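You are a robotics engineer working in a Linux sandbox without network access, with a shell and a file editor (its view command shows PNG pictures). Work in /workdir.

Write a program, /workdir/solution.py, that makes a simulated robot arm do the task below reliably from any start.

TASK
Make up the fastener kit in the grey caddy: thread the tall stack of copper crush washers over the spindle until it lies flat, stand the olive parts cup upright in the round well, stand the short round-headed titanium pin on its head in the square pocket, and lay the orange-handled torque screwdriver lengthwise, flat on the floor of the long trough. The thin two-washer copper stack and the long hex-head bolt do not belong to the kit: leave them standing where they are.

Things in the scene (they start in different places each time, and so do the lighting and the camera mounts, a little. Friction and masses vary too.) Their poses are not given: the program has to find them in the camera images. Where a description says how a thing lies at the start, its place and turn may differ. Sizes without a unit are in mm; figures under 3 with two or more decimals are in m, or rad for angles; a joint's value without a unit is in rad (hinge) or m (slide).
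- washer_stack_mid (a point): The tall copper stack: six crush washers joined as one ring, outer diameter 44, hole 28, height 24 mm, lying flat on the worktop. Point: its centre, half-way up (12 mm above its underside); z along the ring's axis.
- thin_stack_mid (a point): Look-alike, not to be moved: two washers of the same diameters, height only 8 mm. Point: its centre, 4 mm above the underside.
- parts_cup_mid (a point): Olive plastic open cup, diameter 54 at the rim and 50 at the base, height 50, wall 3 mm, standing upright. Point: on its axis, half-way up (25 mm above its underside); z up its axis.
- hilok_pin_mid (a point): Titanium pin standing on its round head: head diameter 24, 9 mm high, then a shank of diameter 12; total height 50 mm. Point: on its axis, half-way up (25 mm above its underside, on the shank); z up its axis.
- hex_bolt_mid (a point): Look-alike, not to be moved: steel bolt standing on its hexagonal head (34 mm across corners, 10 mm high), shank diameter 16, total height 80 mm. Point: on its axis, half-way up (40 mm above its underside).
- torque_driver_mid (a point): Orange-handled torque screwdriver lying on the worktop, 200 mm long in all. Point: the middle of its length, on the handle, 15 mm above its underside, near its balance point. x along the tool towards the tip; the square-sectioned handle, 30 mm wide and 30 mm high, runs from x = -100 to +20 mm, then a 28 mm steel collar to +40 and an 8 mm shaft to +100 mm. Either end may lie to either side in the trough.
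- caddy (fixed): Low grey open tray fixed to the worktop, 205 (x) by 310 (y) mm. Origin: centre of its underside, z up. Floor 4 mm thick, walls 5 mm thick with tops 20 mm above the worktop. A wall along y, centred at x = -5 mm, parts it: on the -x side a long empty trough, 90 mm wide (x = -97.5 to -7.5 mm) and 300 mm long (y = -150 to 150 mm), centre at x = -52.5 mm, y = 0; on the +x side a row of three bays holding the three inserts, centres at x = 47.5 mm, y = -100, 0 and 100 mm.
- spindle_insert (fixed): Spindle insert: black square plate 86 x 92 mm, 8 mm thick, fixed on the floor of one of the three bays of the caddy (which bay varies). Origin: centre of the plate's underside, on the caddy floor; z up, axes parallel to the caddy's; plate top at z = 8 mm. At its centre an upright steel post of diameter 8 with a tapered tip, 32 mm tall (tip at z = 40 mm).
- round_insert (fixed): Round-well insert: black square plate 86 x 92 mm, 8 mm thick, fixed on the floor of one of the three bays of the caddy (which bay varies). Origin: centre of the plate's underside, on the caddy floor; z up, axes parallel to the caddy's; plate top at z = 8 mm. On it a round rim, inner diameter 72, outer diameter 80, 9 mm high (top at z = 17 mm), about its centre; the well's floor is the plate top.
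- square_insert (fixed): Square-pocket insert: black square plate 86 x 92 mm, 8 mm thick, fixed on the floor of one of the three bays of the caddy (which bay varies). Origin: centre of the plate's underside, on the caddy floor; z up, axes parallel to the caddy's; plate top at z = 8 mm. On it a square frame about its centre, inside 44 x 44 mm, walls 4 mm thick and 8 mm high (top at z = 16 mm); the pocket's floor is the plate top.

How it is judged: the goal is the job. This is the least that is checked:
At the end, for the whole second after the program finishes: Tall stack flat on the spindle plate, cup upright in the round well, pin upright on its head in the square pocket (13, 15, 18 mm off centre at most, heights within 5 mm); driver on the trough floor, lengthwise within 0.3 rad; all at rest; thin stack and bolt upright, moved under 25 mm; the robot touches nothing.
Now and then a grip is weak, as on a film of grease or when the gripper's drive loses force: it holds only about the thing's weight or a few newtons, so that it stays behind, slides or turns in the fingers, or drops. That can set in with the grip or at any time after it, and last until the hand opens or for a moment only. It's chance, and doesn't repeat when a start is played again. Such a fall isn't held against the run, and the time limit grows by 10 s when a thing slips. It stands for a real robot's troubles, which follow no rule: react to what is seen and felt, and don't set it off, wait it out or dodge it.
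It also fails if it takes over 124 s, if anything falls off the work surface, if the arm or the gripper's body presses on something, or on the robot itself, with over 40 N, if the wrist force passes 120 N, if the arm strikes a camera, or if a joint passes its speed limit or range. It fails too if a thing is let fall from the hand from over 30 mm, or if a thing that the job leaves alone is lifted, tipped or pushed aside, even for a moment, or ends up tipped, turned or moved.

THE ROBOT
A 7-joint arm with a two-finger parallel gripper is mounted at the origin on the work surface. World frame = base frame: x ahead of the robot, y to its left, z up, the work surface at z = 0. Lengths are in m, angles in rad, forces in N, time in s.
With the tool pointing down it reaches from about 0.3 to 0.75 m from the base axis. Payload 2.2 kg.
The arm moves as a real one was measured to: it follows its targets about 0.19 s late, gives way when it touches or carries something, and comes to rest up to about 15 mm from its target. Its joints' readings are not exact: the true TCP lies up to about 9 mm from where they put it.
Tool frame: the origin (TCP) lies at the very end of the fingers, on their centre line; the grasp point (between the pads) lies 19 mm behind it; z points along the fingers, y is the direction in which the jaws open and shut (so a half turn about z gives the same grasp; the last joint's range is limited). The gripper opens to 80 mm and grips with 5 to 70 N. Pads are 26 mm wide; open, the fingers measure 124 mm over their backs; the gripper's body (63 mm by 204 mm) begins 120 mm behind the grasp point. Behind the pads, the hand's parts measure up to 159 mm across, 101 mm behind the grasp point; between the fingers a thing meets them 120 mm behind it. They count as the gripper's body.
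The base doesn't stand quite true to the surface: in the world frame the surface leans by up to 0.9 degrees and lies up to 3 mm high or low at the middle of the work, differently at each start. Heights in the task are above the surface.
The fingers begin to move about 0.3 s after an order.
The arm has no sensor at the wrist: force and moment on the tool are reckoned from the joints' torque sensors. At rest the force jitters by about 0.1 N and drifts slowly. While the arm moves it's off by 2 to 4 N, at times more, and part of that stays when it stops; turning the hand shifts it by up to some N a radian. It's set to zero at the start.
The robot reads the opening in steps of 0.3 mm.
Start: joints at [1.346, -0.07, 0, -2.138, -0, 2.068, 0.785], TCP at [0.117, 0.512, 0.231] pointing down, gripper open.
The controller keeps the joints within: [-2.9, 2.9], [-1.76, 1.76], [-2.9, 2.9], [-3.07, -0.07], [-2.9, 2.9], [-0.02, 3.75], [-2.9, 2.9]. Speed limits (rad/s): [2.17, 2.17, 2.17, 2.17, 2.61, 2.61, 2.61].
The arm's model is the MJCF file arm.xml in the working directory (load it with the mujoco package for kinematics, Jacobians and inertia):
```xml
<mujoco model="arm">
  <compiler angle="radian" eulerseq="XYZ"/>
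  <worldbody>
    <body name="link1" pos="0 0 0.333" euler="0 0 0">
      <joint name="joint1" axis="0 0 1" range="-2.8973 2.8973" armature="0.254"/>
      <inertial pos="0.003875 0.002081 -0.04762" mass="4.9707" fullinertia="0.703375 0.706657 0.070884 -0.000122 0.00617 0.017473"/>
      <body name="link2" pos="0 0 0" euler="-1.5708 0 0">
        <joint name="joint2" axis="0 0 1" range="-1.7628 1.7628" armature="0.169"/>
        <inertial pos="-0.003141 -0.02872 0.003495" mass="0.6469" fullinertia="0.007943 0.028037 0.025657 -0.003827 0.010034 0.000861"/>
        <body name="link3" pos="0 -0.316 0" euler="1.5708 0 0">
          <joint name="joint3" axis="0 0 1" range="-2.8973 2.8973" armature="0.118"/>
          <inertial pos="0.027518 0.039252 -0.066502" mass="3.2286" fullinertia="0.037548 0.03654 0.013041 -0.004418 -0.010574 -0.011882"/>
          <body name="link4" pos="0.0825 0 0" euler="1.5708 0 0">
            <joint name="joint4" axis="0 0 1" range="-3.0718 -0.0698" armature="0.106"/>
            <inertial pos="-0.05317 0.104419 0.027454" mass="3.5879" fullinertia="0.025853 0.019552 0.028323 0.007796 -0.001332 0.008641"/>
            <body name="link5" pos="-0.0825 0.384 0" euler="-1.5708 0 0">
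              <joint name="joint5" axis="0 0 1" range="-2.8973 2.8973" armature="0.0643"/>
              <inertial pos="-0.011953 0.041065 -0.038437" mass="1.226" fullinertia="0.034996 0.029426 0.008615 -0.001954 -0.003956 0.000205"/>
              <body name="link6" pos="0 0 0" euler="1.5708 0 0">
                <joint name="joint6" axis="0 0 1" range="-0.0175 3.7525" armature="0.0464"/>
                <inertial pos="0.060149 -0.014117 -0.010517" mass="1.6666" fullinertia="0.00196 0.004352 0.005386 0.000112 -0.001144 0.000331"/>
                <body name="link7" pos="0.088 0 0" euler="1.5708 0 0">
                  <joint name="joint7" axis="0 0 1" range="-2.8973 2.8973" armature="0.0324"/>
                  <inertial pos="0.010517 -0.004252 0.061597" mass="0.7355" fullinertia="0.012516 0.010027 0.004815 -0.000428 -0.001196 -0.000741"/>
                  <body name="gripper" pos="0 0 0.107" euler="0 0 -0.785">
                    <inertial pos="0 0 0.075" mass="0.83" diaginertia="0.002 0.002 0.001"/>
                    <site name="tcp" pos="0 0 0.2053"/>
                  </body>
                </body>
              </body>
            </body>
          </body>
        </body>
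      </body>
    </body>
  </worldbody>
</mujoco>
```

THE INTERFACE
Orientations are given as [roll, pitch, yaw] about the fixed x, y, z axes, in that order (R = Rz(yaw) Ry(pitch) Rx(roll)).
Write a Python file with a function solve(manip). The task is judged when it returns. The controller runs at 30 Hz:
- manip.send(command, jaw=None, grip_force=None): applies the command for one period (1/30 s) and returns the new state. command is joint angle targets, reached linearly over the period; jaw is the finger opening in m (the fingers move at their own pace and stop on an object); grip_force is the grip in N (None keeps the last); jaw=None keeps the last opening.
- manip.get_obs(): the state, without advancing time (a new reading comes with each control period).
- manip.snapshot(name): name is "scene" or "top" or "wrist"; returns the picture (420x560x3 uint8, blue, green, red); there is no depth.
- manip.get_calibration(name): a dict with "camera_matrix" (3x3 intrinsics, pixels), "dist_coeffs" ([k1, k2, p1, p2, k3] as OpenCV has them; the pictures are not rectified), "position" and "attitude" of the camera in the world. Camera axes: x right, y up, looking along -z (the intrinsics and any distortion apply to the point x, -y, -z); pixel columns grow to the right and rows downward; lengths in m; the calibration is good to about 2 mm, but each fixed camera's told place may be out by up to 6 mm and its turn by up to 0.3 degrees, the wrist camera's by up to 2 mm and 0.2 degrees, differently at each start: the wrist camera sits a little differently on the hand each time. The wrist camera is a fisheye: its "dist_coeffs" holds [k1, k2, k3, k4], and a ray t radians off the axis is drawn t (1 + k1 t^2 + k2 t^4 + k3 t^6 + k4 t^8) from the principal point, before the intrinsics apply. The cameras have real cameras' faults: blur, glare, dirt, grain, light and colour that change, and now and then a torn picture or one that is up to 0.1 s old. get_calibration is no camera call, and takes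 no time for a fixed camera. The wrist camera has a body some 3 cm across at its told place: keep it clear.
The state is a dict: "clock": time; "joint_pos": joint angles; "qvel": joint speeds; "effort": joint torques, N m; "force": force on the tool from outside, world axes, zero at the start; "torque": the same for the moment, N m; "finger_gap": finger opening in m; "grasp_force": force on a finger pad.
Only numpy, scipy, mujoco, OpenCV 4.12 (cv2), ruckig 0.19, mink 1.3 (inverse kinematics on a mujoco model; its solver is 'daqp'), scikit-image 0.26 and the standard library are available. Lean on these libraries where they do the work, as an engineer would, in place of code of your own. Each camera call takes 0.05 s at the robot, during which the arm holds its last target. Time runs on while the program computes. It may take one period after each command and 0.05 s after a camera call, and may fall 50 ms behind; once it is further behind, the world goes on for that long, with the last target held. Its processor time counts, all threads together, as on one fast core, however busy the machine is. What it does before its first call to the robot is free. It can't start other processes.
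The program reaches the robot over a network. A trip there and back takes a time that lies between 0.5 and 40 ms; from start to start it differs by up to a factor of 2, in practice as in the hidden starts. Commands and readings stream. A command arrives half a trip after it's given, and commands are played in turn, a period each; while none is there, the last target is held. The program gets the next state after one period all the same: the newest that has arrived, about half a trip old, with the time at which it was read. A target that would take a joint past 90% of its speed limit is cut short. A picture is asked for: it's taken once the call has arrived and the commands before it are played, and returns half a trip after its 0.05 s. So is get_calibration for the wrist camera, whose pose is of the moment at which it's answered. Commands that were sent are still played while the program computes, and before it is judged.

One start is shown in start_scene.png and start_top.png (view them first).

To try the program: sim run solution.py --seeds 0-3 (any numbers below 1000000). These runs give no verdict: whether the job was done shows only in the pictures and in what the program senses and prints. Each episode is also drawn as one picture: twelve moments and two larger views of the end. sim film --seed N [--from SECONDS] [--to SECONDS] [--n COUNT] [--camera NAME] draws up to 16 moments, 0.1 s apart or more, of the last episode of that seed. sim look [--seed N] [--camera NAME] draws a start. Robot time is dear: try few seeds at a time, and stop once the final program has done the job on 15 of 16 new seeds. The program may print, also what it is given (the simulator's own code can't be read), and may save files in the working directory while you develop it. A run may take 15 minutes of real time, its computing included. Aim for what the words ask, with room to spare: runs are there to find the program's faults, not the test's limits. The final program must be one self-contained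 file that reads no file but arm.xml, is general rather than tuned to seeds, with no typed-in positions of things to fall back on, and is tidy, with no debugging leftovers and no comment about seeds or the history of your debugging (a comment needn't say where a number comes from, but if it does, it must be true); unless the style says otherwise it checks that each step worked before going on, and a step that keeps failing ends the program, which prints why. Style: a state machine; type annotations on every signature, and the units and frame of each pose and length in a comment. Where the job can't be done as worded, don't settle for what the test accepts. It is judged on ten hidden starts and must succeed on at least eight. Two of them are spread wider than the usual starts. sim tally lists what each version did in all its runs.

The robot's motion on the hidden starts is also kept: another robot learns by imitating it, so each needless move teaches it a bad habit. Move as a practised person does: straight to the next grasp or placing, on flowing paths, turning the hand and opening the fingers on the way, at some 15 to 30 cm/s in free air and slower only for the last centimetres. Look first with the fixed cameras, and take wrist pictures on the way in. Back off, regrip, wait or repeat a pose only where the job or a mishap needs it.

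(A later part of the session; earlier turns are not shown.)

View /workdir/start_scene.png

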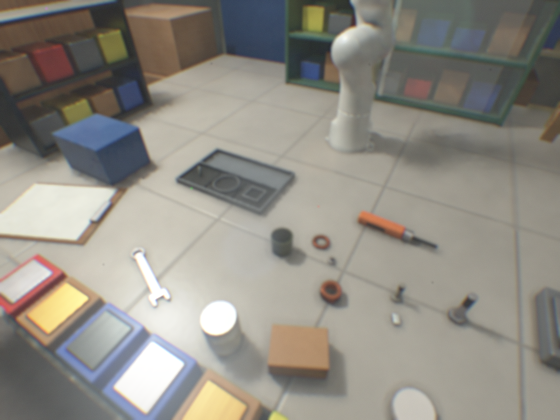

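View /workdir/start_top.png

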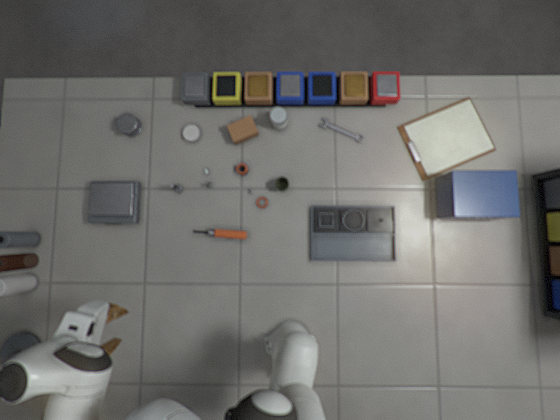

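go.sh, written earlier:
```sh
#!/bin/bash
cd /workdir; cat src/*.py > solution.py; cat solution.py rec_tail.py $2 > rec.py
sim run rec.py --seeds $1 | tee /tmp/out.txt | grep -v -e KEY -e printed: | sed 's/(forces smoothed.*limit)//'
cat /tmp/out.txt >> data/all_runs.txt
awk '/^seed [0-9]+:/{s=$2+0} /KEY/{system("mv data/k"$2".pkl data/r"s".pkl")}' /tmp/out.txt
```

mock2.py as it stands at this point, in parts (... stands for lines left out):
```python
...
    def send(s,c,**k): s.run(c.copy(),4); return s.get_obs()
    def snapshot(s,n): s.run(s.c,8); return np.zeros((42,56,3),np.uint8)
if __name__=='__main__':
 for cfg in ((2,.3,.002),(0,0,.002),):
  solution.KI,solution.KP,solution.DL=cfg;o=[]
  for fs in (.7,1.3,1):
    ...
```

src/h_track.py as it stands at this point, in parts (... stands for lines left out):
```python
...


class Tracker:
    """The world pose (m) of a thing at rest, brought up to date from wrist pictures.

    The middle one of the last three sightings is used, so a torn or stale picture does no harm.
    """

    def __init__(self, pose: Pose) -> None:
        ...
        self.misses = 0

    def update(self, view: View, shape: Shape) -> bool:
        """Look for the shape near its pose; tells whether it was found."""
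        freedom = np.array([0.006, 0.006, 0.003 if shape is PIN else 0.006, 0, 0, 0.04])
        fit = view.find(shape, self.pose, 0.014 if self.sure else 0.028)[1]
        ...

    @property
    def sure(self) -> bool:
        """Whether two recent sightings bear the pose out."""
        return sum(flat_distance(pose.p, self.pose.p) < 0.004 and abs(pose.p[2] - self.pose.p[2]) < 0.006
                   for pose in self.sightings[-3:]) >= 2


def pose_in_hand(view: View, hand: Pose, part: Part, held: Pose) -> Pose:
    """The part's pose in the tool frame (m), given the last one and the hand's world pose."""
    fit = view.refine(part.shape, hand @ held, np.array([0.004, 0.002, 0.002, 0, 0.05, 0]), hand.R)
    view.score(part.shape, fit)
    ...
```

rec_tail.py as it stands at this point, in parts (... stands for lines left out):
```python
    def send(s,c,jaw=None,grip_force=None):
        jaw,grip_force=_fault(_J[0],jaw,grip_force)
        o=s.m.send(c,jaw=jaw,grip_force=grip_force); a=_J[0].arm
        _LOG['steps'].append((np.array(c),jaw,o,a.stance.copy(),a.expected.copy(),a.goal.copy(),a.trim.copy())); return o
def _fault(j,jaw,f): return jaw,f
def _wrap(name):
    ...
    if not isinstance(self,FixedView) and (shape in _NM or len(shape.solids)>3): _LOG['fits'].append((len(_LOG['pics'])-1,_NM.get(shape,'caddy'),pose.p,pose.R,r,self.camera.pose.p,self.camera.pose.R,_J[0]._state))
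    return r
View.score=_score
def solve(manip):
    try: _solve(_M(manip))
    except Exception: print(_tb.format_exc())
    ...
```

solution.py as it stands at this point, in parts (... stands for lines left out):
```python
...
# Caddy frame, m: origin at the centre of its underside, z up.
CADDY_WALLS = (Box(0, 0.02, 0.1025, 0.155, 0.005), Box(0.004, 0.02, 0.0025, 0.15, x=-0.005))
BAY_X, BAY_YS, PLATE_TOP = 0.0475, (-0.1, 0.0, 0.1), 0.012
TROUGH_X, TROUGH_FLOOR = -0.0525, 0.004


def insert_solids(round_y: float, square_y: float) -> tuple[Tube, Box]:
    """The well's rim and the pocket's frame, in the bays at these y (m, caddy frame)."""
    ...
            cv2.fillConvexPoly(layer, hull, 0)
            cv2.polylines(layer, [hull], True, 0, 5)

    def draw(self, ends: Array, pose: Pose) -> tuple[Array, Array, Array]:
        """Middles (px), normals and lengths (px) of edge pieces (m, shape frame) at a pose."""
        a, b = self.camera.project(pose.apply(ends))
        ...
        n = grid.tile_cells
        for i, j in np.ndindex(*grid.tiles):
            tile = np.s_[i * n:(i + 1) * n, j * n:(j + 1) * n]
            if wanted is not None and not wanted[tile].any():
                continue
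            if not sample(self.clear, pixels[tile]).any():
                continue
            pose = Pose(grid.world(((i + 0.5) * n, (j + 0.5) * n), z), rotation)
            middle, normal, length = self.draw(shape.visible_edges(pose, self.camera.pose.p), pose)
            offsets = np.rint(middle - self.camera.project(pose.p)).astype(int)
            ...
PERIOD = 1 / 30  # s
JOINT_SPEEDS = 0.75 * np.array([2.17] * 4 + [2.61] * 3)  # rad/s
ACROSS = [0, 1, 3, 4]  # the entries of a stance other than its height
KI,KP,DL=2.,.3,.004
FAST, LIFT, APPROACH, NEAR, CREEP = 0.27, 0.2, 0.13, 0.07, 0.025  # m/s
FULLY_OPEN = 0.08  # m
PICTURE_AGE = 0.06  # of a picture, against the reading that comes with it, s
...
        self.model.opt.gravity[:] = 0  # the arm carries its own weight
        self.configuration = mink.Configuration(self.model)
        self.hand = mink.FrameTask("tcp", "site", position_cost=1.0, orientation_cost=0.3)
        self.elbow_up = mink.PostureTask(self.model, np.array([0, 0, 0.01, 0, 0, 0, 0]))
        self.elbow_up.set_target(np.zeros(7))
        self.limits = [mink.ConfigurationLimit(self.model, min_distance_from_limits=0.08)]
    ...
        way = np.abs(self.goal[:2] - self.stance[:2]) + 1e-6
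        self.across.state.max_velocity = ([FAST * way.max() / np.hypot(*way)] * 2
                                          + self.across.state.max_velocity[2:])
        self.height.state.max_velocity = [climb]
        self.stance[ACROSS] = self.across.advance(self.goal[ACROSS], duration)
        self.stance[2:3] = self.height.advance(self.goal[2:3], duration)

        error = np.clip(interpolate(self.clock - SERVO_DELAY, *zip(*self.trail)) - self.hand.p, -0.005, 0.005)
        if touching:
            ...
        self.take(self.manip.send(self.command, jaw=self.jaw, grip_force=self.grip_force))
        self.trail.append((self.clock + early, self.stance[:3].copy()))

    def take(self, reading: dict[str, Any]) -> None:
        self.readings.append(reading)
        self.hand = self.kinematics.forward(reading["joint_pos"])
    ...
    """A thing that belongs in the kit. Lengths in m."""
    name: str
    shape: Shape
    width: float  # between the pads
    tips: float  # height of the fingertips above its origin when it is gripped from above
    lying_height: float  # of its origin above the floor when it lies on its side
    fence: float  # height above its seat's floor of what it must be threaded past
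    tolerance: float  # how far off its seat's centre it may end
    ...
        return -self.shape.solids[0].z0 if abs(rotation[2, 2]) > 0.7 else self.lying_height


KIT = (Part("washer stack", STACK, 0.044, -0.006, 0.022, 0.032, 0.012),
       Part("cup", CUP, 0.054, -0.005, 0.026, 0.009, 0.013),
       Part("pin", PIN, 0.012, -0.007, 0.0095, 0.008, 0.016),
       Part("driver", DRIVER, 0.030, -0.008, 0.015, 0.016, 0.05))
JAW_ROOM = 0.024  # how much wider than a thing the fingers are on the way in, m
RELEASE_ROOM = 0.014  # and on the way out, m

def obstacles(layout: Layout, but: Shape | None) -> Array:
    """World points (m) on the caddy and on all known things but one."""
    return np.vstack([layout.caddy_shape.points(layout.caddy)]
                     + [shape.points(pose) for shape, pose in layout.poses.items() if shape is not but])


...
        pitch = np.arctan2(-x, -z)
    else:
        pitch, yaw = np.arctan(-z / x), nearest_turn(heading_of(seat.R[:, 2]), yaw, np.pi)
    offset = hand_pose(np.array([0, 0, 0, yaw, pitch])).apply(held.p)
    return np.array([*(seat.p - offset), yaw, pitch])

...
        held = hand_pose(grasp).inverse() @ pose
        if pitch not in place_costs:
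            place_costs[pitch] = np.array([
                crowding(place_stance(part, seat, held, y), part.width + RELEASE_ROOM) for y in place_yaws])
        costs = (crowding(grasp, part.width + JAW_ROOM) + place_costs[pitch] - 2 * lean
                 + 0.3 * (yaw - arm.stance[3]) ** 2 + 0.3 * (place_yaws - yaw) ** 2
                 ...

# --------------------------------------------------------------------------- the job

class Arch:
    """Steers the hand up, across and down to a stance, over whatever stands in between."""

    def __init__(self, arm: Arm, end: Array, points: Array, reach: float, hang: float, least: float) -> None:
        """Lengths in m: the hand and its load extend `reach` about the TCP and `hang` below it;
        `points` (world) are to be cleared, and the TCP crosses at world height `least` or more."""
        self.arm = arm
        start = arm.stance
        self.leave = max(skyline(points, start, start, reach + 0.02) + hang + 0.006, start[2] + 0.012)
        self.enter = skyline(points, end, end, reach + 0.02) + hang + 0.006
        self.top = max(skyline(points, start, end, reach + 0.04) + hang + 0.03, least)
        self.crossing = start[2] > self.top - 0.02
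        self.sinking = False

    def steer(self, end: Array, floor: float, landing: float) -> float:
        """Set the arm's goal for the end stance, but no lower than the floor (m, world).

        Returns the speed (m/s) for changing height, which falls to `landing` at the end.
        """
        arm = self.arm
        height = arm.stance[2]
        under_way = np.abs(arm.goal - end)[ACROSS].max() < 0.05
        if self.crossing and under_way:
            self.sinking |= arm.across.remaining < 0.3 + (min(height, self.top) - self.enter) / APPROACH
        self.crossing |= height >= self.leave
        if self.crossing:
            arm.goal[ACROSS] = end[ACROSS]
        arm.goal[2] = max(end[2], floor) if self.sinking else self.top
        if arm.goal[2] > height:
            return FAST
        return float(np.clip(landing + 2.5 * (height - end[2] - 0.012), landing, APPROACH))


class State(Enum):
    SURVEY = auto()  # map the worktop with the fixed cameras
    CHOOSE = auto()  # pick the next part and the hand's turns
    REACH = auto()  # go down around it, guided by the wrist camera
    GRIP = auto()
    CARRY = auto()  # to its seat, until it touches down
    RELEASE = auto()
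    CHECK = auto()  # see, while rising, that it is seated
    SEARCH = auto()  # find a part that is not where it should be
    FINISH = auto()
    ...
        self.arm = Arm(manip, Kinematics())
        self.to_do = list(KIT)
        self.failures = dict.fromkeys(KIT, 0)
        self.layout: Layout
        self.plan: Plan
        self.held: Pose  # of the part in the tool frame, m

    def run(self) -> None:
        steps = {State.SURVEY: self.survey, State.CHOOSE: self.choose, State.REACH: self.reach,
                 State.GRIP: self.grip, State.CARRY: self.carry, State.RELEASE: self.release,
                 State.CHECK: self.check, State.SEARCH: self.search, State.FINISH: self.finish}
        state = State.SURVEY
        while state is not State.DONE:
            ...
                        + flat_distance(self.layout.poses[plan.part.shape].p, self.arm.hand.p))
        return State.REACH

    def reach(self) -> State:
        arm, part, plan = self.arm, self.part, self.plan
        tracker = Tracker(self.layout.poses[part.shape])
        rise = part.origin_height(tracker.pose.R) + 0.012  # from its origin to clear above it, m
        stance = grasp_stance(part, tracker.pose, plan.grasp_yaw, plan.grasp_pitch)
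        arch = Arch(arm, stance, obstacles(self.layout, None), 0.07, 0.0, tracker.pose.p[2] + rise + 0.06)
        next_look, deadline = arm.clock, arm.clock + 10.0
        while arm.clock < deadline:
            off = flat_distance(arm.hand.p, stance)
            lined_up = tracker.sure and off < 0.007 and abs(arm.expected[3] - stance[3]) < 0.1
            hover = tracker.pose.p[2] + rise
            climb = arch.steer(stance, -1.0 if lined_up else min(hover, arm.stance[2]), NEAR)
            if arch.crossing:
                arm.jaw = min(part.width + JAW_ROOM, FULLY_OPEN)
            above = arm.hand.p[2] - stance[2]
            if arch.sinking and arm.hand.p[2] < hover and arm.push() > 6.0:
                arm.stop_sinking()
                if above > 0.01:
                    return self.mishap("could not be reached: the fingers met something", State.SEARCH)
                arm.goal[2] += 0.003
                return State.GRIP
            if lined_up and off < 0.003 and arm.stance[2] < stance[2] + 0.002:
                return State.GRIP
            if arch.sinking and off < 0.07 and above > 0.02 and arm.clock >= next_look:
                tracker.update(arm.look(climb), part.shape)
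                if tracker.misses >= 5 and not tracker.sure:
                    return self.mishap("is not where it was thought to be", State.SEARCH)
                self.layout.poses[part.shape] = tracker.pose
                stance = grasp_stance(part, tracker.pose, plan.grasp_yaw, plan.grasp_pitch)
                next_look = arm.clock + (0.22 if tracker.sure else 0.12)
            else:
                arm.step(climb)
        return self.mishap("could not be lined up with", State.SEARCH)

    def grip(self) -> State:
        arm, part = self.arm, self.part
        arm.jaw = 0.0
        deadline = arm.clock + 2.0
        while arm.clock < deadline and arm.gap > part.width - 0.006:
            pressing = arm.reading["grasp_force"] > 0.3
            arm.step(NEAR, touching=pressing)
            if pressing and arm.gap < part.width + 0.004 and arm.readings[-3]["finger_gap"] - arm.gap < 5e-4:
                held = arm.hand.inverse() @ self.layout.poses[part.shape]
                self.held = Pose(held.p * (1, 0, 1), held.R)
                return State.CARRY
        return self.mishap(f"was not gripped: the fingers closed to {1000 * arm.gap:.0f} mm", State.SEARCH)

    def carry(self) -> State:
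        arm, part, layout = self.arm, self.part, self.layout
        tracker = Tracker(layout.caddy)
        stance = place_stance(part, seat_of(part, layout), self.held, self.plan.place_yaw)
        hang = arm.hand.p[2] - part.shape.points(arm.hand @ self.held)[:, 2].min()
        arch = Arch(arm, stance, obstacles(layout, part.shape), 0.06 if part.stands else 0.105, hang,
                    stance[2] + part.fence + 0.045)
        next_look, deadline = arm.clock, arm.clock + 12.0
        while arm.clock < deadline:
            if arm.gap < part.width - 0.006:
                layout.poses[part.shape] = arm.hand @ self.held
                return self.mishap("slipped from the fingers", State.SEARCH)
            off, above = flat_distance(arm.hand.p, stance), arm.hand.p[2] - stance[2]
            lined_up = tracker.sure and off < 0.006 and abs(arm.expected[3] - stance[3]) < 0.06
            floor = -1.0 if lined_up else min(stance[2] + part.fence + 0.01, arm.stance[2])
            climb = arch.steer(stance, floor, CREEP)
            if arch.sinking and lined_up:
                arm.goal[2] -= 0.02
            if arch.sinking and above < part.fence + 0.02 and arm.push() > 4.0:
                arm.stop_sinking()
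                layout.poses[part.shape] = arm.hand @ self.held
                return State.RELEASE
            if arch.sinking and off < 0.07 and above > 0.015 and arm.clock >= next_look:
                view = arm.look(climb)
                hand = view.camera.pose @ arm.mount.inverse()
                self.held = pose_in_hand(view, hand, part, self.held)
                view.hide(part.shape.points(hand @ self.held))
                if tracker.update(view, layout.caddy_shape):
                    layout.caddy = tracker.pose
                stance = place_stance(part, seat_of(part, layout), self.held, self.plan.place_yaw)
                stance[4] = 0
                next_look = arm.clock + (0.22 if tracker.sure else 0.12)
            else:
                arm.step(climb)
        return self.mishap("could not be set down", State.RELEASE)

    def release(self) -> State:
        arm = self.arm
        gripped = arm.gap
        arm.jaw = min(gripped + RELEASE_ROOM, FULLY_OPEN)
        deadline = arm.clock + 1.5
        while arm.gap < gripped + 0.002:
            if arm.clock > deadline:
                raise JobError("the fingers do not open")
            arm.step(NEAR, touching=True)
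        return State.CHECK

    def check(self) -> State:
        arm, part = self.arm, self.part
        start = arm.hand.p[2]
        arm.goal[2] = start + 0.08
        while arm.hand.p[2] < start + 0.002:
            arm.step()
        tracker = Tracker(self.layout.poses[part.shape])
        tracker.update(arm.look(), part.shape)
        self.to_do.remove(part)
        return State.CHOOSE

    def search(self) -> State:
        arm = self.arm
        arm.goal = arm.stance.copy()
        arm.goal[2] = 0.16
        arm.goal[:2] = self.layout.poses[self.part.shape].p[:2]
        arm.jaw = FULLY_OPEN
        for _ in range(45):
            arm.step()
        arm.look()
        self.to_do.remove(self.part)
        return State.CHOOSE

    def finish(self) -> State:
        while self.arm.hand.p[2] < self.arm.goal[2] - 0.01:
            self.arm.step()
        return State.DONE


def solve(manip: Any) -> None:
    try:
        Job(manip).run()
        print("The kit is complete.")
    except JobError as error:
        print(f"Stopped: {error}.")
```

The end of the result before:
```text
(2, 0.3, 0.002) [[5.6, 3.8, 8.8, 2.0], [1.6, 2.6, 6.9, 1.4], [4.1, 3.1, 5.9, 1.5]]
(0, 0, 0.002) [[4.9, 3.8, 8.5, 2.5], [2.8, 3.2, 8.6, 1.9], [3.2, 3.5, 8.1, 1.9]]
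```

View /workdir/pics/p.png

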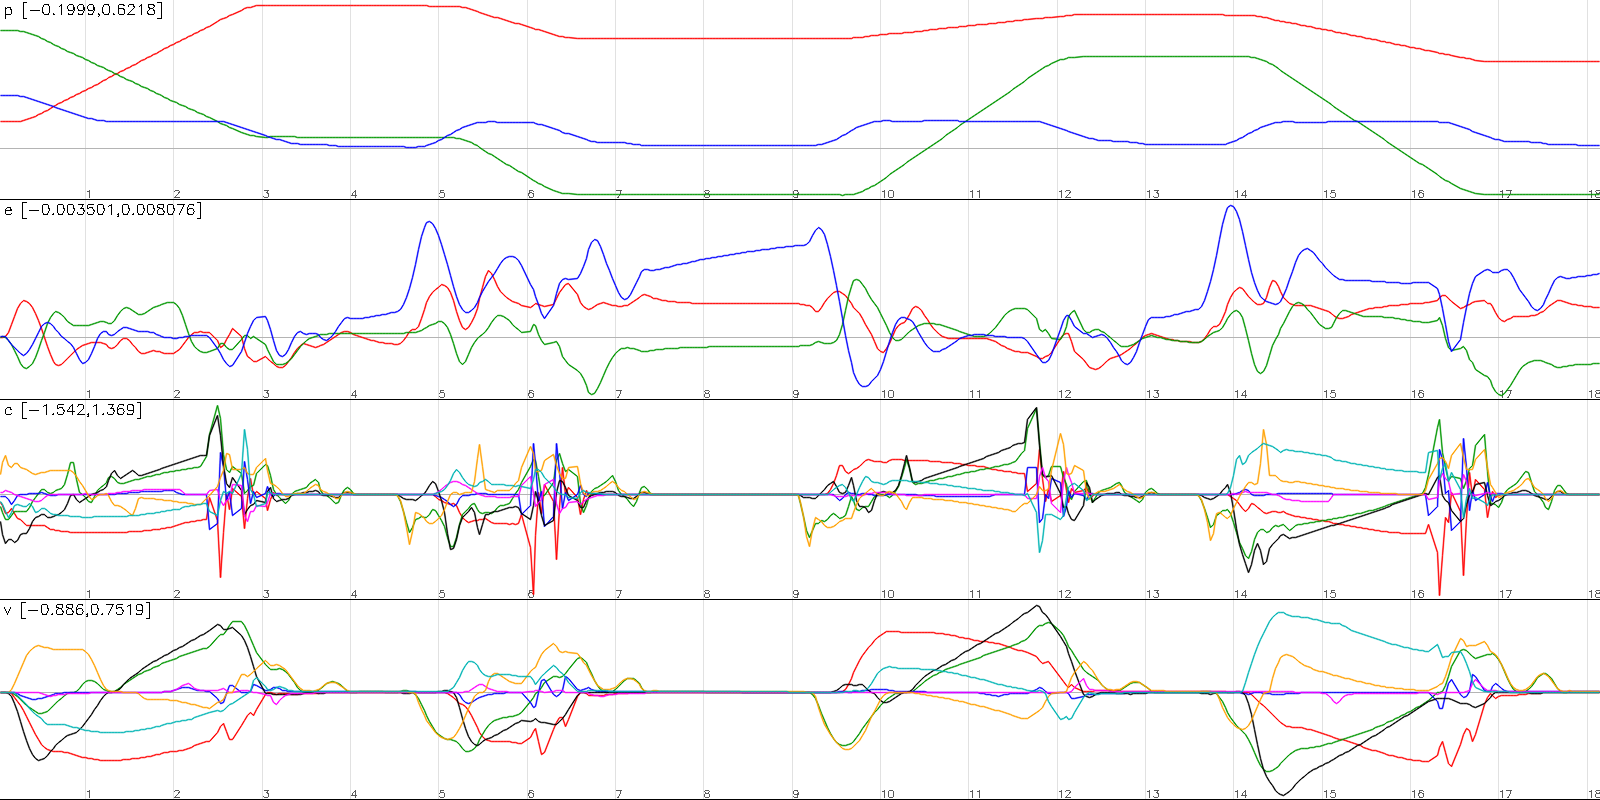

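```bash
cd /workdir; cat > ed.py <<'E'
import glob
def rep(a,b,n=1):
    hits=[f for f in sorted(glob.glob('src/*.py')) if a in open(f).read()]
    assert hits, 'missing: '+a
    assert n==0 or sum(open(f).read().count(a) for f in hits)==n, 'ambiguous: '+a
    for f in hits: s=open(f).read(); open(f,'w').write(s.replace(a,b))
def between(a,b,new):
    f,=[f for f in glob.glob('src/*.py') if a in open(f).read()]; s=open(f).read(); i=s.index(a); j=s.index(b,i+1) if b else len(s)
    open(f,'w').write(s[:i]+new+s[j:])
E
python - <<'E'
from ed import *
rep("KI,KP,DL=2.,.3,.004\n",""); rep("KI *","2.0 *"); rep("KP *","0.3 *"); rep("/ DL","/ 0.002"); rep("0, 0, 0.01, 0, 0, 0, 0","0, 0, 0.04, 0, 0, 0, 0")
rep("        self.height.state.max_velocity = [climb]\n","""        ahead = climb * (np.sqrt(climb / self.height.state.max_jerk[0]) + duration)  # room to stop, m
""")
rep("self.height.advance(self.goal[2:3], duration)","self.height.advance(\n            np.clip(self.goal[2:3], self.stance[2] - ahead, self.stance[2] + ahead), duration)")
rep("""            if not sample(self.clear, pixels[tile]).any():
                continue
""","""            if wanted is not None and not sample(self.clear, pixels[tile]).any():
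                continue
""")
rep("""            if wanted is not None and not wanted[tile].any():
                continue
            if wanted is not None and not sample(self.clear, pixels[tile]).any():
""","""            if wanted is not None and not sample(self.clear, pixels[tile])[wanted[tile]].any():
""")
rep("            return FAST\n","            return LIFT\n"); rep("landing + 2.5 * (height - end[2] - 0.012)","landing + 2.5 * (height - end[2] - 0.016)")
E
sed -i 's/((2,.3,.002),(0,0,.002),)/((2,.3,.002),)/' mock2.py; python mock2.py
```

View /workdir/pics/p.png

```text
(2, 0.3, 0.002) [[5.6, 3.5, 9.0, 1.8], [1.7, 1.7, 7.1, 1.4], [4.0, 1.8, 6.4, 1.4]]
```

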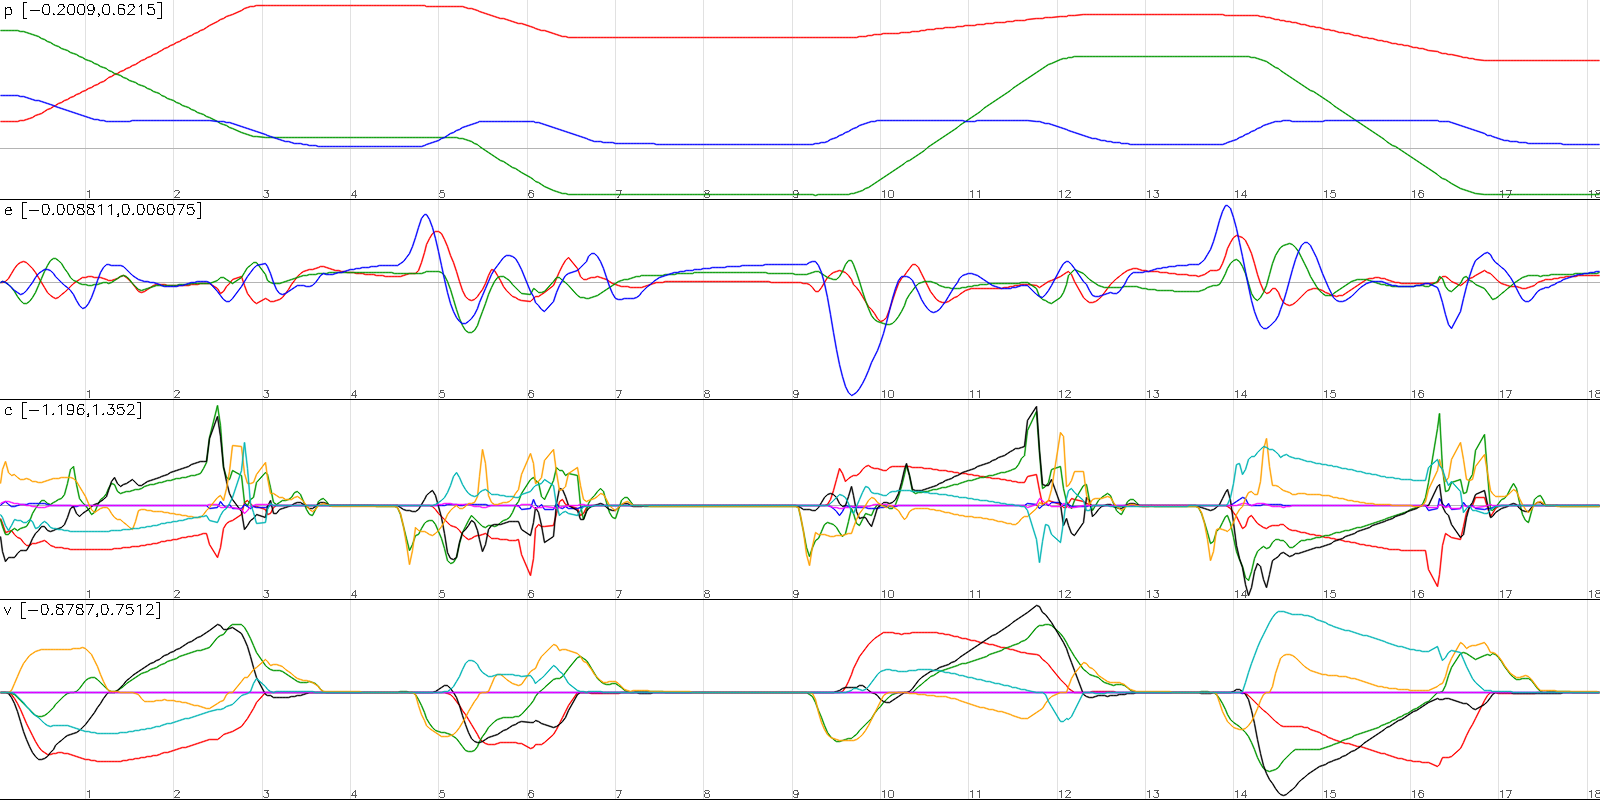

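```bash
cd /workdir; cat > src/h_track.py <<'E'
# --------------------------------------------------------------------------- wrist camera

SEEN = 0.33  # the edge score from which a thing counts as found
LOOK_ALIKES = {STACK: THIN_STACK, PIN: BOLT}
MAY_LEAN = np.array([0.005, 0.005, 0.004, 0.08, 0.08, 0.08])  # a loose thing's freedom, m and rad


class Tracker:
    """The world pose (m) of a thing at rest, brought up to date from wrist pictures.

    The middle one of the last three sightings is used, so a torn or stale picture does no harm.
    """

    def __init__(self, pose: Pose, freedom: Array) -> None:
        """freedom is how far the pose may be out along (m) and about (rad) the world axes."""
        self.pose, self.freedom = pose, freedom
        self.sightings: list[Pose] = []
        self.misses = 0
        self.impostors = 0  # misses in which the thing's look-alike was there instead

    def update(self, view: View, shape: Shape) -> bool:
        """Look for the shape near its pose; tells whether it was found."""
        fit = view.find(shape, self.pose, 0.014 if self.sure else 0.028)[1]
        fit = view.refine(shape, view.refine(shape, fit, self.freedom), self.freedom)
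        score, share = view.score(shape, fit)
        if shape in LOOK_ALIKES and not self.sure and fit.R[2, 2] > 0.9:
            rival = LOOK_ALIKES[shape]
            there = Pose(self.pose.p + UP * (shape.solids[0].z0 - rival.solids[0].z0), np.eye(3))
            if view.find(rival, there, 0.024)[0] > max(score + 0.14, 0.45):
                self.impostors += 1
                score = 0.0
        if score < SEEN or share < 0.3:
            self.misses += 1
            return False
        self.sightings.append(fit)
        latest = (self.sightings + [fit] if len(self.sightings) < 3 else self.sightings)[-3:]
        twist = np.median([turn_vector(pose.R @ fit.R.T) for pose in latest], axis=0)
        self.pose = Pose(np.median([pose.p for pose in latest], axis=0), turn(twist) @ fit.R)
        return True

    @property
    def sure(self) -> bool:
        """Whether two recent sightings bear the pose out."""
        return sum(flat_distance(pose.p, self.pose.p) < 0.004 and abs(pose.p[2] - self.pose.p[2]) < 0.006
                   for pose in self.sightings[-3:]) >= 2


def squared_up(held: Pose) -> Pose:
    """A pose in the tool frame (m) once the closing pads have centred and aligned it."""
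    axis = held.R[:, 2]
    return Pose(held.p * (1, 0, 1), Rotation.align_vectors(axis * (1, 0, 1), axis)[0].as_matrix() @ held.R)


def pose_in_hand(view: View, hand: Pose, part: Part, held: Pose) -> Pose:
    """The part's pose in the tool frame (m), given the last one and the hand's world pose."""
    if part.shape is PIN:  # the fingers hide it
        return held
    freedom = np.array([0.003, 0.001, 0.0015, 0, 0.04, 0])

    def fitted(start: Pose) -> tuple[float, Pose]:
        fit = view.refine(part.shape, start, freedom, hand.R)
        return view.score(part.shape, fit)[0], hand.inverse() @ fit

    score, fit = fitted(hand @ held)
    if score > 0.42:
        return fit
    pivot = np.array([0, 0, -0.01])  # between the pads, m, tool frame
    trials = []
    for angle in np.arange(-1.2, 1.3, 0.2):
        swing = turn([0, angle, 0])
        start = hand @ Pose(pivot + swing @ (held.p - pivot), swing @ held.R)
        trials.append(view.find(part.shape, start, 0.008))
    turned_score, turned = fitted(max(trials, key=lambda trial: trial[0])[1])
    if turned_score > max(score + 0.1, 0.4) and abs(turned.p[1]) < 0.004:
        return turned
    return fit if score > SEEN else held


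def floor_height(points: Array, caddy: Pose) -> Array:
    """World height (m) of the worktop, trough or plate below each world point (m)."""
    x, y, _ = np.moveaxis(caddy.local(points), -1, 0)
    inside = (np.abs(x) < 0.1025) & (np.abs(y) < 0.155)
    return caddy.p[2] + inside * np.where(x > -0.005, PLATE_TOP, TROUGH_FLOOR)


def colour_match(view: View, shape: Shape) -> Array:
    """How much (0 to 1) each pixel has the shape's colour; titanium is any darkish grey."""
    blue, green, red = cv2.split(view.tones - np.median(view.tones[view.clear > 0][::20], axis=0))
    copper, olive = np.clip((red - green) / 0.2, 0, 1), np.clip((2 * green - red - blue - 0.03) / 0.1, 0, 1)
    if shape is PIN:
        return (1 - np.maximum(copper, olive)) * np.clip(0.5 - green / 0.2, 0, 1) * view.clear
    return (olive if shape is CUP else copper) * view.clear


def find_fallen(view: View, part: Part, layout: Layout, near: Array, radius: float) -> tuple[float, Pose]:
    """The likeliest world pose (m) of a part at rest, any way up, within a radius (m) of a point."""
    others = [(shape, pose) for shape, pose in layout.poses.items() if shape is not part.shape]
    for shape, pose in others + [(layout.caddy_shape, layout.caddy)]:
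        tracker = Tracker(pose, np.array([0.006, 0.006, 0.004, 0, 0, 0.03]))
        if view.score(shape, pose)[1] > 0.3:
            tracker.update(view, shape)
        if shape in layout.poses:
            for solid in shape.solids:
                view.hide(Shape((solid,), shape.step).points(tracker.pose))
        else:
            view.discount(Shape(shape.solids + PLATES, shape.step), tracker.pose)
    count = int(np.ceil(radius / 0.045))
    grid = Grid(near[:2] - 0.045 * count, (count, count), 0.0015, 60)
    floors = floor_height(grid.points(0.0), layout.caddy)
    colour = colour_match(view, part.shape)
    headings = np.arange(0, np.pi if part.shape is STACK else 2 * np.pi, 0.26 if part.stands else 0.13)
    rotations = [lying(heading) @ turn([0, 0.14 * (part.shape is PIN), 0]) for heading in headings]
    starts = []
    for rotation, floor in itertools.product(rotations + [np.eye(3)] * part.stands, np.unique(floors)):
        z = floor + part.origin_height(rotation)
        scores = (view.score_map(part.shape, rotation, z, grid, floors == floor)
                  + 0.2 * blur(sample(colour, grid.pixels(view.camera, z)), 0.3 * part.width / grid.cell))
        score, point = grid.peak(scores * (floors == floor), z)
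        starts.append((score + 0.1 * (rotation[2, 2] > 0.9), Pose(point, rotation)))
    fits = []
    for _, start in sorted(starts, key=lambda start: -start[0])[:5]:
        score, fit = fit_leaning(view, part, start)
        inner = fit.p + 0.75 * (part.shape.points(fit) - fit.p)
        fits.append((score + 0.3 * (sample(colour, view.camera.project(inner[None])).mean() - 0.6), fit))
    return max(fits, key=lambda fit: fit[0])


def fit_leaning(view: View, part: Part, pose: Pose) -> tuple[float, Pose]:
    """Score and world pose (m) of a part near a pose, allowing that it may lean on something."""
    if abs(pose.R[2, 2]) > 0.7:
        leans = [0.22 * lying(heading)[:, 2] for heading in np.arange(6) * np.pi / 3]
    else:
        leans = [angle * np.cross(UP, pose.R[:, 2]) for angle in (-0.2, 0.2)]
    leaning = max((view.find(part.shape, Pose(pose.p + 0.004 * UP, turn(lean) @ pose.R), 0.012)
                   for lean in leans), key=lambda trial: trial[0])[1]
    fits = []
    for start, handicap in ((view.find(part.shape, pose, 0.012)[1], 0.0), (leaning, 0.04)):
        fit = view.refine(part.shape, view.refine(part.shape, start, MAY_LEAN), MAY_LEAN / 2)
        score, share = view.score(part.shape, fit)
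        fits.append((score * min(1.0, share / 0.75) - handicap, fit))
    return max(fits, key=lambda fit: fit[0])


def is_seated(part: Part, pose: Pose, layout: Layout) -> bool:
    """Whether a part at this world pose (m) is properly in its place."""
    seat = seat_of(part, layout)
    if flat_distance(pose.p, seat.p) > part.tolerance:
        return False
    if part.stands:
        return abs(pose.R[2, 2]) > np.cos(0.15 if part.shape is CUP else 0.25)
    ends = layout.caddy.local(pose.apply(np.array([-0.1 * UP, 0.1 * UP])))
    return bool(np.abs(ends[:, 0] - TROUGH_X).max() < 0.03 and abs(pose.R[:, 2] @ seat.R[:, 2]) > np.cos(0.2))


E
python - <<'E'
from ed import *
rep("TROUGH_X, TROUGH_FLOOR = -0.0525, 0.004\n","TROUGH_X, TROUGH_FLOOR = -0.0525, 0.004\nPLATES = tuple(Box(TROUGH_FLOOR, PLATE_TOP, 0.043, 0.046, x=BAY_X, y=y) for y in BAY_YS)\n")
rep("    def draw(self",'''    def discount(self, shape: Shape, pose: Pose) -> None:
        """Weaken the edges that belong to a known shape at a world pose (m)."""
        pieces = self.camera.project(pose.apply(shape.visible_edges(pose, self.camera.pose.p)))
        weights = np.ones_like(self.clear)
        cv2.polylines(weights, list(np.rint(pieces.swapaxes(0, 1)).astype(np.int32, order="C")), False, 0.2, 3)
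        self.edges *= weights[..., None]

    def draw(self''')
rep('''    return np.vstack([layout.caddy_shape.points(layout.caddy)]
''','''    spindle = Tube(PLATE_TOP, 0.044, 0.004, 0.004, x=BAY_X, y=layout.bays[STACK])
    return np.vstack([Shape(layout.caddy_shape.solids + (spindle,), 0.008).points(layout.caddy)]
''')
between("    def reach(self)","def solve(",'''    def reach(self) -> State:
        arm, part, plan = self.arm, self.part, self.plan
        standing = np.array([0.006, 0.006, 0.002 if part.shape is PIN else 0.005, 0, 0, 0.04])  # m, rad
        tracker = Tracker(self.layout.poses[part.shape], MAY_LEAN / 2 if part in self.handled else standing)
        rise = part.shape.points(tracker.pose)[:, 2].max() - tracker.pose.p[2] + 0.008  # to above it, m
        rise += 0.013 * abs(np.sin(plan.grasp_pitch))
        stance = grasp_stance(part, tracker.pose, plan.grasp_yaw, plan.grasp_pitch)
        arch = Arch(arm, stance, obstacles(self.layout, None), 0.07 + 0.1 * abs(plan.grasp_pitch), 0.0,
                    tracker.pose.p[2] + rise + 0.025)
        next_look, deadline = arm.clock, arm.clock + 10.0
        while arm.clock < deadline:
            off, above = flat_distance(arm.hand.p, stance), arm.hand.p[2] - stance[2]
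            hover = tracker.pose.p[2] + rise
            lined_up = tracker.sure and arch.lined_up(stance, hover)
            climb = arch.steer(stance, stance[2] if lined_up else hover, NEAR)
            if arch.crossing:
                arm.jaw = min(part.width + JAW_ROOM, FULLY_OPEN)
            if arch.sinking and arm.hand.p[2] < hover and arm.push() > 6.0:
                arm.stop_sinking()
                if above > 0.01:
                    return self.mishap("could not be reached: the fingers met something", State.SEARCH)
                arm.goal[2] += 0.003
                return State.GRIP
            if lined_up and off < 0.004 and above < 0.01:  # the hand arrives before the fingers start
                return State.GRIP
            if arch.sinking and off < 0.06 and (above > 0.02 or not lined_up) and arm.clock >= next_look:
                tracker.update(arm.look(climb), part.shape)
                if tracker.misses >= 6 and not tracker.sure:
                    return self.mishap("is not where it was thought to be", self.think_again(tracker))
                self.layout.poses[part.shape] = tracker.pose
                stance = grasp_stance(part, tracker.pose, plan.grasp_yaw, plan.grasp_pitch)
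                next_look = arm.clock + (0.18 if tracker.sure else 0.08)
            else:
                arm.step(climb)
        return self.mishap("could not be lined up with", State.SEARCH)

    def think_again(self, tracker: Tracker) -> State:
        """The wrist camera does not bear the map out: take the next likeliest reading of it."""
        poses, shape = self.layout.poses, self.part.shape
        if self.part in self.handled:
            return State.SEARCH
        if tracker.impostors >= 3:
            rival = LOOK_ALIKES[shape]
            poses[shape], poses[rival] = upright(shape, poses[rival].p), upright(rival, poses[shape].p)
        elif shape is PIN and self.layout.spare_pins:
            self.layout.spare_pins.append(poses[PIN])
            poses[PIN] = self.layout.spare_pins.pop(0)
        else:
            return State.SEARCH
        return State.CHOOSE

    def grip(self) -> State:
        arm, part = self.arm, self.part
        self.handled.add(part)
        arm.jaw = 0.0
        deadline = arm.clock + 2.0
        while arm.clock < deadline and arm.gap > part.width - 0.008:
            pressing = arm.reading["grasp_force"] > 0.3
            arm.step(NEAR, touching=pressing)
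            if arm.gap < part.widest + 0.004 and arm.readings[-3]["finger_gap"] - arm.gap < 2e-4:
                self.held = squared_up(arm.hand.inverse() @ self.layout.poses[part.shape])
                return State.CARRY
        return self.mishap(f"was not gripped: the fingers closed to {1000 * arm.gap:.0f} mm", State.SEARCH)

    def carry(self) -> State:
        arm, part, layout = self.arm, self.part, self.layout
        tracker = Tracker(layout.caddy, np.array([0.006, 0.006, 0.006, 0, 0, 0.04]))
        stance = place_stance(part, seat_of(part, layout), self.held, self.plan.place_yaw)
        hang = max(s[2] - part.shape.points(hand_pose(s) @ self.held)[:, 2].min() for s in (arm.stance, stance))
        arch = Arch(arm, stance, obstacles(layout, part.shape),
                    (0.06 if part.stands else 0.105) + 0.1 * abs(stance[4]), max(hang, 0.01),
                    stance[2] + part.fence + 0.03)
        next_look, deadline = arm.clock, arm.clock + 12.0
        while arm.clock < deadline:
            if arm.gap < part.width - 0.008:
                return self.mishap("slipped from the fingers", State.SEARCH)
            if arm.readings[-3]["finger_gap"] - arm.gap < 0.001:
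                layout.poses[part.shape] = arm.hand @ self.held
            off, above = flat_distance(arm.hand.p, stance), arm.hand.p[2] - stance[2]
            hover = stance[2] + part.fence + 0.007
            lined_up = tracker.sure and arch.lined_up(stance, hover)
            climb = arch.steer(stance, stance[2] - 0.015 if lined_up else hover, CREEP)
            if arch.sinking and off < 0.02 and arm.push() > (4.0 if above < 0.012 else 6.0):
                arm.stop_sinking()
                return State.RELEASE if above < 0.005 else State.SNAG
            if lined_up and arm.stance[2] < stance[2] - 0.014:
                arm.stop_sinking()
                return State.RELEASE
            if arch.sinking and off < 0.06 and (above > 0.018 or not lined_up) and arm.clock >= next_look:
                view = self.look_past_part(climb)
                if tracker.update(view, layout.caddy_shape):
                    layout.caddy = tracker.pose
                    if len(tracker.sightings) == 2 and len(self.to_do) == len(KIT):
                        layout.bay_votes = layout.bay_votes + bay_evidence(view, tracker.sightings[-1])
                stance = place_stance(part, seat_of(part, layout), self.held, self.plan.place_yaw)
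                next_look = arm.clock + (0.18 if tracker.sure else 0.08)
            else:
                arm.step(climb)
        raise JobError(f"the {part.name} could not be lined up with the caddy")

    def look_past_part(self, climb: float, touching: bool = False) -> View:
        """Take a wrist picture, see in it how the part is held, and mask the part out."""
        view = self.arm.look(climb, touching)
        hand = view.camera.pose @ self.arm.mount.inverse()
        self.held = pose_in_hand(view, hand, self.part, self.held)
        view.hide(self.part.shape.points(hand @ self.held))
        return view

    def snag(self) -> State:
        """It has either slid down in the fingers, and so is seated, or caught on an edge."""
        arm, part, layout = self.arm, self.part, self.layout
        tracker = Tracker(layout.caddy, np.array([0.006, 0.006, 0.006, 0, 0, 0.04]))
        if tracker.update(self.look_past_part(CREEP, touching=True), layout.caddy_shape):
            layout.caddy = tracker.pose
        pose, seat = arm.hand @ self.held, seat_of(part, layout)
        low = pose.p[2] - seat.p[2] < (0.025 if part in self.snagged or part.shape is PIN else 0.007)
        if low and flat_distance(pose.p, seat.p) < 0.6 * part.tolerance:
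            return State.RELEASE
        self.snagged.add(part)
        return self.mishap("touched down too early", State.CARRY)

    def release(self) -> State:
        arm = self.arm
        gripped = arm.gap
        arm.jaw = min(self.part.widest + RELEASE_ROOM, FULLY_OPEN)
        deadline = arm.clock + 1.5
        while arm.gap < gripped + 0.002:
            if arm.clock > deadline:
                raise JobError("the fingers do not open")
            arm.step(NEAR, touching=True)
        return State.CHECK

    def check(self) -> State:
        arm, part, layout = self.arm, self.part, self.layout
        start = arm.hand.p[2]
        arm.goal[2] = start + 0.075
        for rise in (0.015, 0.05, 0.068):  # m
            arm.run_until(lambda: arm.stance[2] > start + rise)
            score, pose = fit_leaning(arm.look(), part, self.seat_as_held())
            if score > SEEN - 0.05 and is_seated(part, pose, layout):
                layout.poses[part.shape] = pose
                self.to_do.remove(part)
                return State.CHOOSE
        return self.mishap("is not seated", State.SEARCH)

    def seat_as_held(self) -> Pose:
        """The part's seat (world, m), with the driver the way round that it was laid."""
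        seat = seat_of(self.part, self.layout)
        if self.part.stands:
            return seat
        pose = self.layout.poses[DRIVER]
        return Pose(np.array([*pose.p[:2], seat.p[2]]), lying(heading_of(pose.R[:, 2])))

    def look_down_on(self, point: Array, height: float, yaw: float) -> View:
        """A still wrist picture of a world point (m), from a TCP height (m) and yaw (rad)."""
        arm = self.arm
        stance = np.array([*(point - 0.03 * lying(yaw)[:, 2])[:2], height, yaw, 0.0])
        distance = np.hypot(*stance[:2])
        stance[:2] *= np.clip(distance, 0.33, 0.78 - 0.45 * height) / distance
        arch = Arch(arm, stance, obstacles(self.layout, self.part.shape), 0.07, 0.0, height - 0.03)
        while not (arch.sinking and np.abs(arm.stance - stance).max() < 0.001):
            arm.step(arch.steer(stance, height, APPROACH))
            if arch.crossing:
                arm.jaw = FULLY_OPEN
        return arm.look()

    def search(self) -> State:
        """Look close by where the part was last known to be, then more widely."""
        part, layout = self.part, self.layout
        near = layout.poses[part.shape].p
        radial = heading_of(near)
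        yaw = float(np.clip(self.arm.stance[3], radial - 1.8, radial + 3.3))
        other_yaw = yaw + (2.2 if yaw < radial + 0.8 else -2.2)
        for height, radius, turned in ((0.11, 0.13, yaw), (0.24, 0.3, yaw), (0.24, 0.3, other_yaw)):
            score, pose = find_fallen(self.look_down_on(near, height, turned), part, layout, near, radius)
            if score > 0.38:
                layout.poses[part.shape] = pose
                self.disturbed |= min(flat_distance(p, layout.caddy.p) for p in (pose.p, near)) < 0.25
                if is_seated(part, pose, layout):
                    self.to_do.remove(part)
                return State.CHOOSE
        raise JobError(f"the {part.name} is nowhere to be seen")

    def finish(self) -> State:
        """Draw clear. If something fell near the caddy, see that all is still in place."""
        arm, layout = self.arm, self.layout
        if not self.disturbed:
            arm.run_until(lambda: arm.stance[2] > arm.goal[2] - 0.001)
            return State.DONE
        self.disturbed = False
        yaw = nearest_turn(heading_of(layout.caddy.R[:, 0]), heading_of(layout.caddy.p), np.pi)
        doubtful = [part for part in KIT if part.stands]
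        for _ in range(3):
            view = self.look_down_on(layout.caddy.apply(np.array([BAY_X, 0, 0])), 0.14, yaw)
            fits = {part: fit_leaning(view, part, seat_of(part, layout)) for part in doubtful}
            doubtful = [part for part, (score, pose) in fits.items()
                        if score < SEEN - 0.05 or not is_seated(part, pose, layout)]
            if not doubtful:
                return State.DONE
        self.plan = replace(self.plan, part=doubtful[0])
        self.to_do.append(self.part)
        return self.mishap("has been knocked out of place", State.SEARCH)


''')
between("class Arch:","class State(",'''class Arch:
    """Steers the hand up, across and down to a stance, over whatever stands in between."""

    def __init__(self, arm: Arm, end: Array, points: Array, reach: float, hang: float, arrive: float) -> None:
        """Lengths in m: the hand and its load extend `reach` about the TCP and `hang` below it;
        `points` (world) are to be cleared; the TCP comes over the end at world height `arrive` or more."""
        self.arm = arm
        start = arm.stance
        self.leave = max(skyline(points, start, start, reach + 0.02) + hang + 0.004, start[2] + 0.012)
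        self.enter = max(skyline(points, end, end, reach + 0.02) + hang + 0.004, arrive)
        self.top = max(skyline(points, start, end, reach + 0.04) + hang, self.enter) + 0.03
        self.crossing = self.sinking = flat_distance(start, end) < 0.015 and np.abs(start - end)[3:].max() < 0.1
        self.crossing &= start[2] >= self.enter - 0.02
        self.sinking &= self.crossing

    def steer(self, end: Array, down_to: float, landing: float) -> float:
        """Set the arm's goal for the end stance, but for a height of `down_to` (m, world).

        Returns the speed (m/s) for changing height, which falls to `landing` at the end.
        """
        arm = self.arm
        height = arm.stance[2]
        if self.crossing:
            self.sinking |= arm.across.remaining < 0.3 + (min(height, self.top) - self.enter) / APPROACH
        self.crossing |= height >= min(self.leave, self.top - 0.02)
        if self.crossing:
            arm.goal[ACROSS] = end[ACROSS]
        arm.goal[2] = down_to if self.sinking else self.top
        if arm.goal[2] > height:
            return LIFT
        return float(np.clip(landing + 2.5 * (height - end[2] - 0.016), landing, APPROACH))

    def lined_up(self, end: Array, hover: float) -> bool:
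        """Whether the hand is in a funnel that narrows onto the end stance at height `hover` (m)."""
        slack = max(self.arm.hand.p[2] - hover, 0.0)
        return (flat_distance(self.arm.hand.p, end) < 0.006 + 0.4 * slack
                and np.abs(self.arm.stance - end)[3:].max() < 0.05 + 4 * slack)


''')
rep('''        self.crossing = self.sinking = flat_distance(start, end) < 0.015 and np.abs(start - end)[3:].max() < 0.1
        self.crossing &= start[2] >= self.enter - 0.02
        self.sinking &= self.crossing
''','''        self.crossing = self.sinking = False
''')
rep("    RELEASE = auto()\n","    SNAG = auto()  # it touched down too early: see why\n    RELEASE = auto()\n")
rep("State.CARRY: self.carry, State.RELEASE: self.release,\n                 State.CHECK: self.check, State.SEARCH: self.search, State.FINISH","State.CARRY: self.carry, State.SNAG: self.snag,\n                 State.RELEASE: self.release, State.CHECK: self.check, State.SEARCH: self.search,\n                 State.FINISH")
rep("        self.layout: Layout\n","        self.handled: set[Part] = set()\n        self.snagged: set[Part] = set()\n        self.disturbed = False  # whether something has fallen near the caddy\n        self.layout: Layout\n")
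rep("    width: float  # between the pads\n","    width: float  # between the pads\n    widest: float\n")
rep("STACK, 0.044,","STACK, 0.044, 0.044,");rep("CUP, 0.054,","CUP, 0.054, 0.054,");rep("PIN, 0.012, -","PIN, 0.012, 0.024, -");rep("DRIVER, 0.030,","DRIVER, 0.030, 0.030,")
rep("y), part.width + RELEASE_ROOM","y), part.widest + RELEASE_ROOM")
rep("    def take(self",'''    def run_until(self, reached: Callable[[], bool]) -> None:
        while not reached():
            self.step()

    def take(self''')
rep("    offset = hand_pose(np.array([0, 0, 0, yaw, pitch])).apply","    if abs(pitch) < 0.1:  # so small a lean settles by itself\n        pitch = 0.0\n    offset = hand_pose(np.array([0, 0, 0, yaw, pitch])).apply")
rep("0.13, 0.07, 0.025","0.13, 0.055, 0.025")
E
sed -i 's/a.expected.copy()/interpolate(o["clock"]-SERVO_DELAY,*zip(*a.trail))/' rec_tail.py; time ./go.sh 2-5
```

```text
seed 2: ran (35.37 s, 1.57 s of it while the program computed)
  peaks : {'wrist_N': 9.82, 'joint_speed': 0.5}
    The kit is complete.
seed 3: ran (35.23 s, 1.35 s of it while the program computed)
  peaks : {'wrist_N': 7.67, 'joint_speed': 0.39}
    The kit is complete.
seed 4: ran (39.29 s, 1.42 s of it while the program computed)
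  peaks : {'wrist_N': 4.52, 'joint_speed': 0.35}
    The kit is complete.
seed 5: ran (42.13 s, 1.82 s of it while the program computed)
  peaks : {'wrist_N': 6.38, 'joint_speed': 0.43}
    31.8 s: the washer stack slipped from the fingers
    The kit is complete.
seed 2 drawn, picture: /workdir/pics/film_25_2.png
seed 3 drawn, picture: /workdir/pics/film_25_3.png
seed 4 drawn, picture: /workdir/pics/film_25_4.png
seed 5 drawn, picture: /workdir/pics/film_25_5.png
4 run

real	1m34.338s
user	0m0.036s
sys	0m0.033s
```

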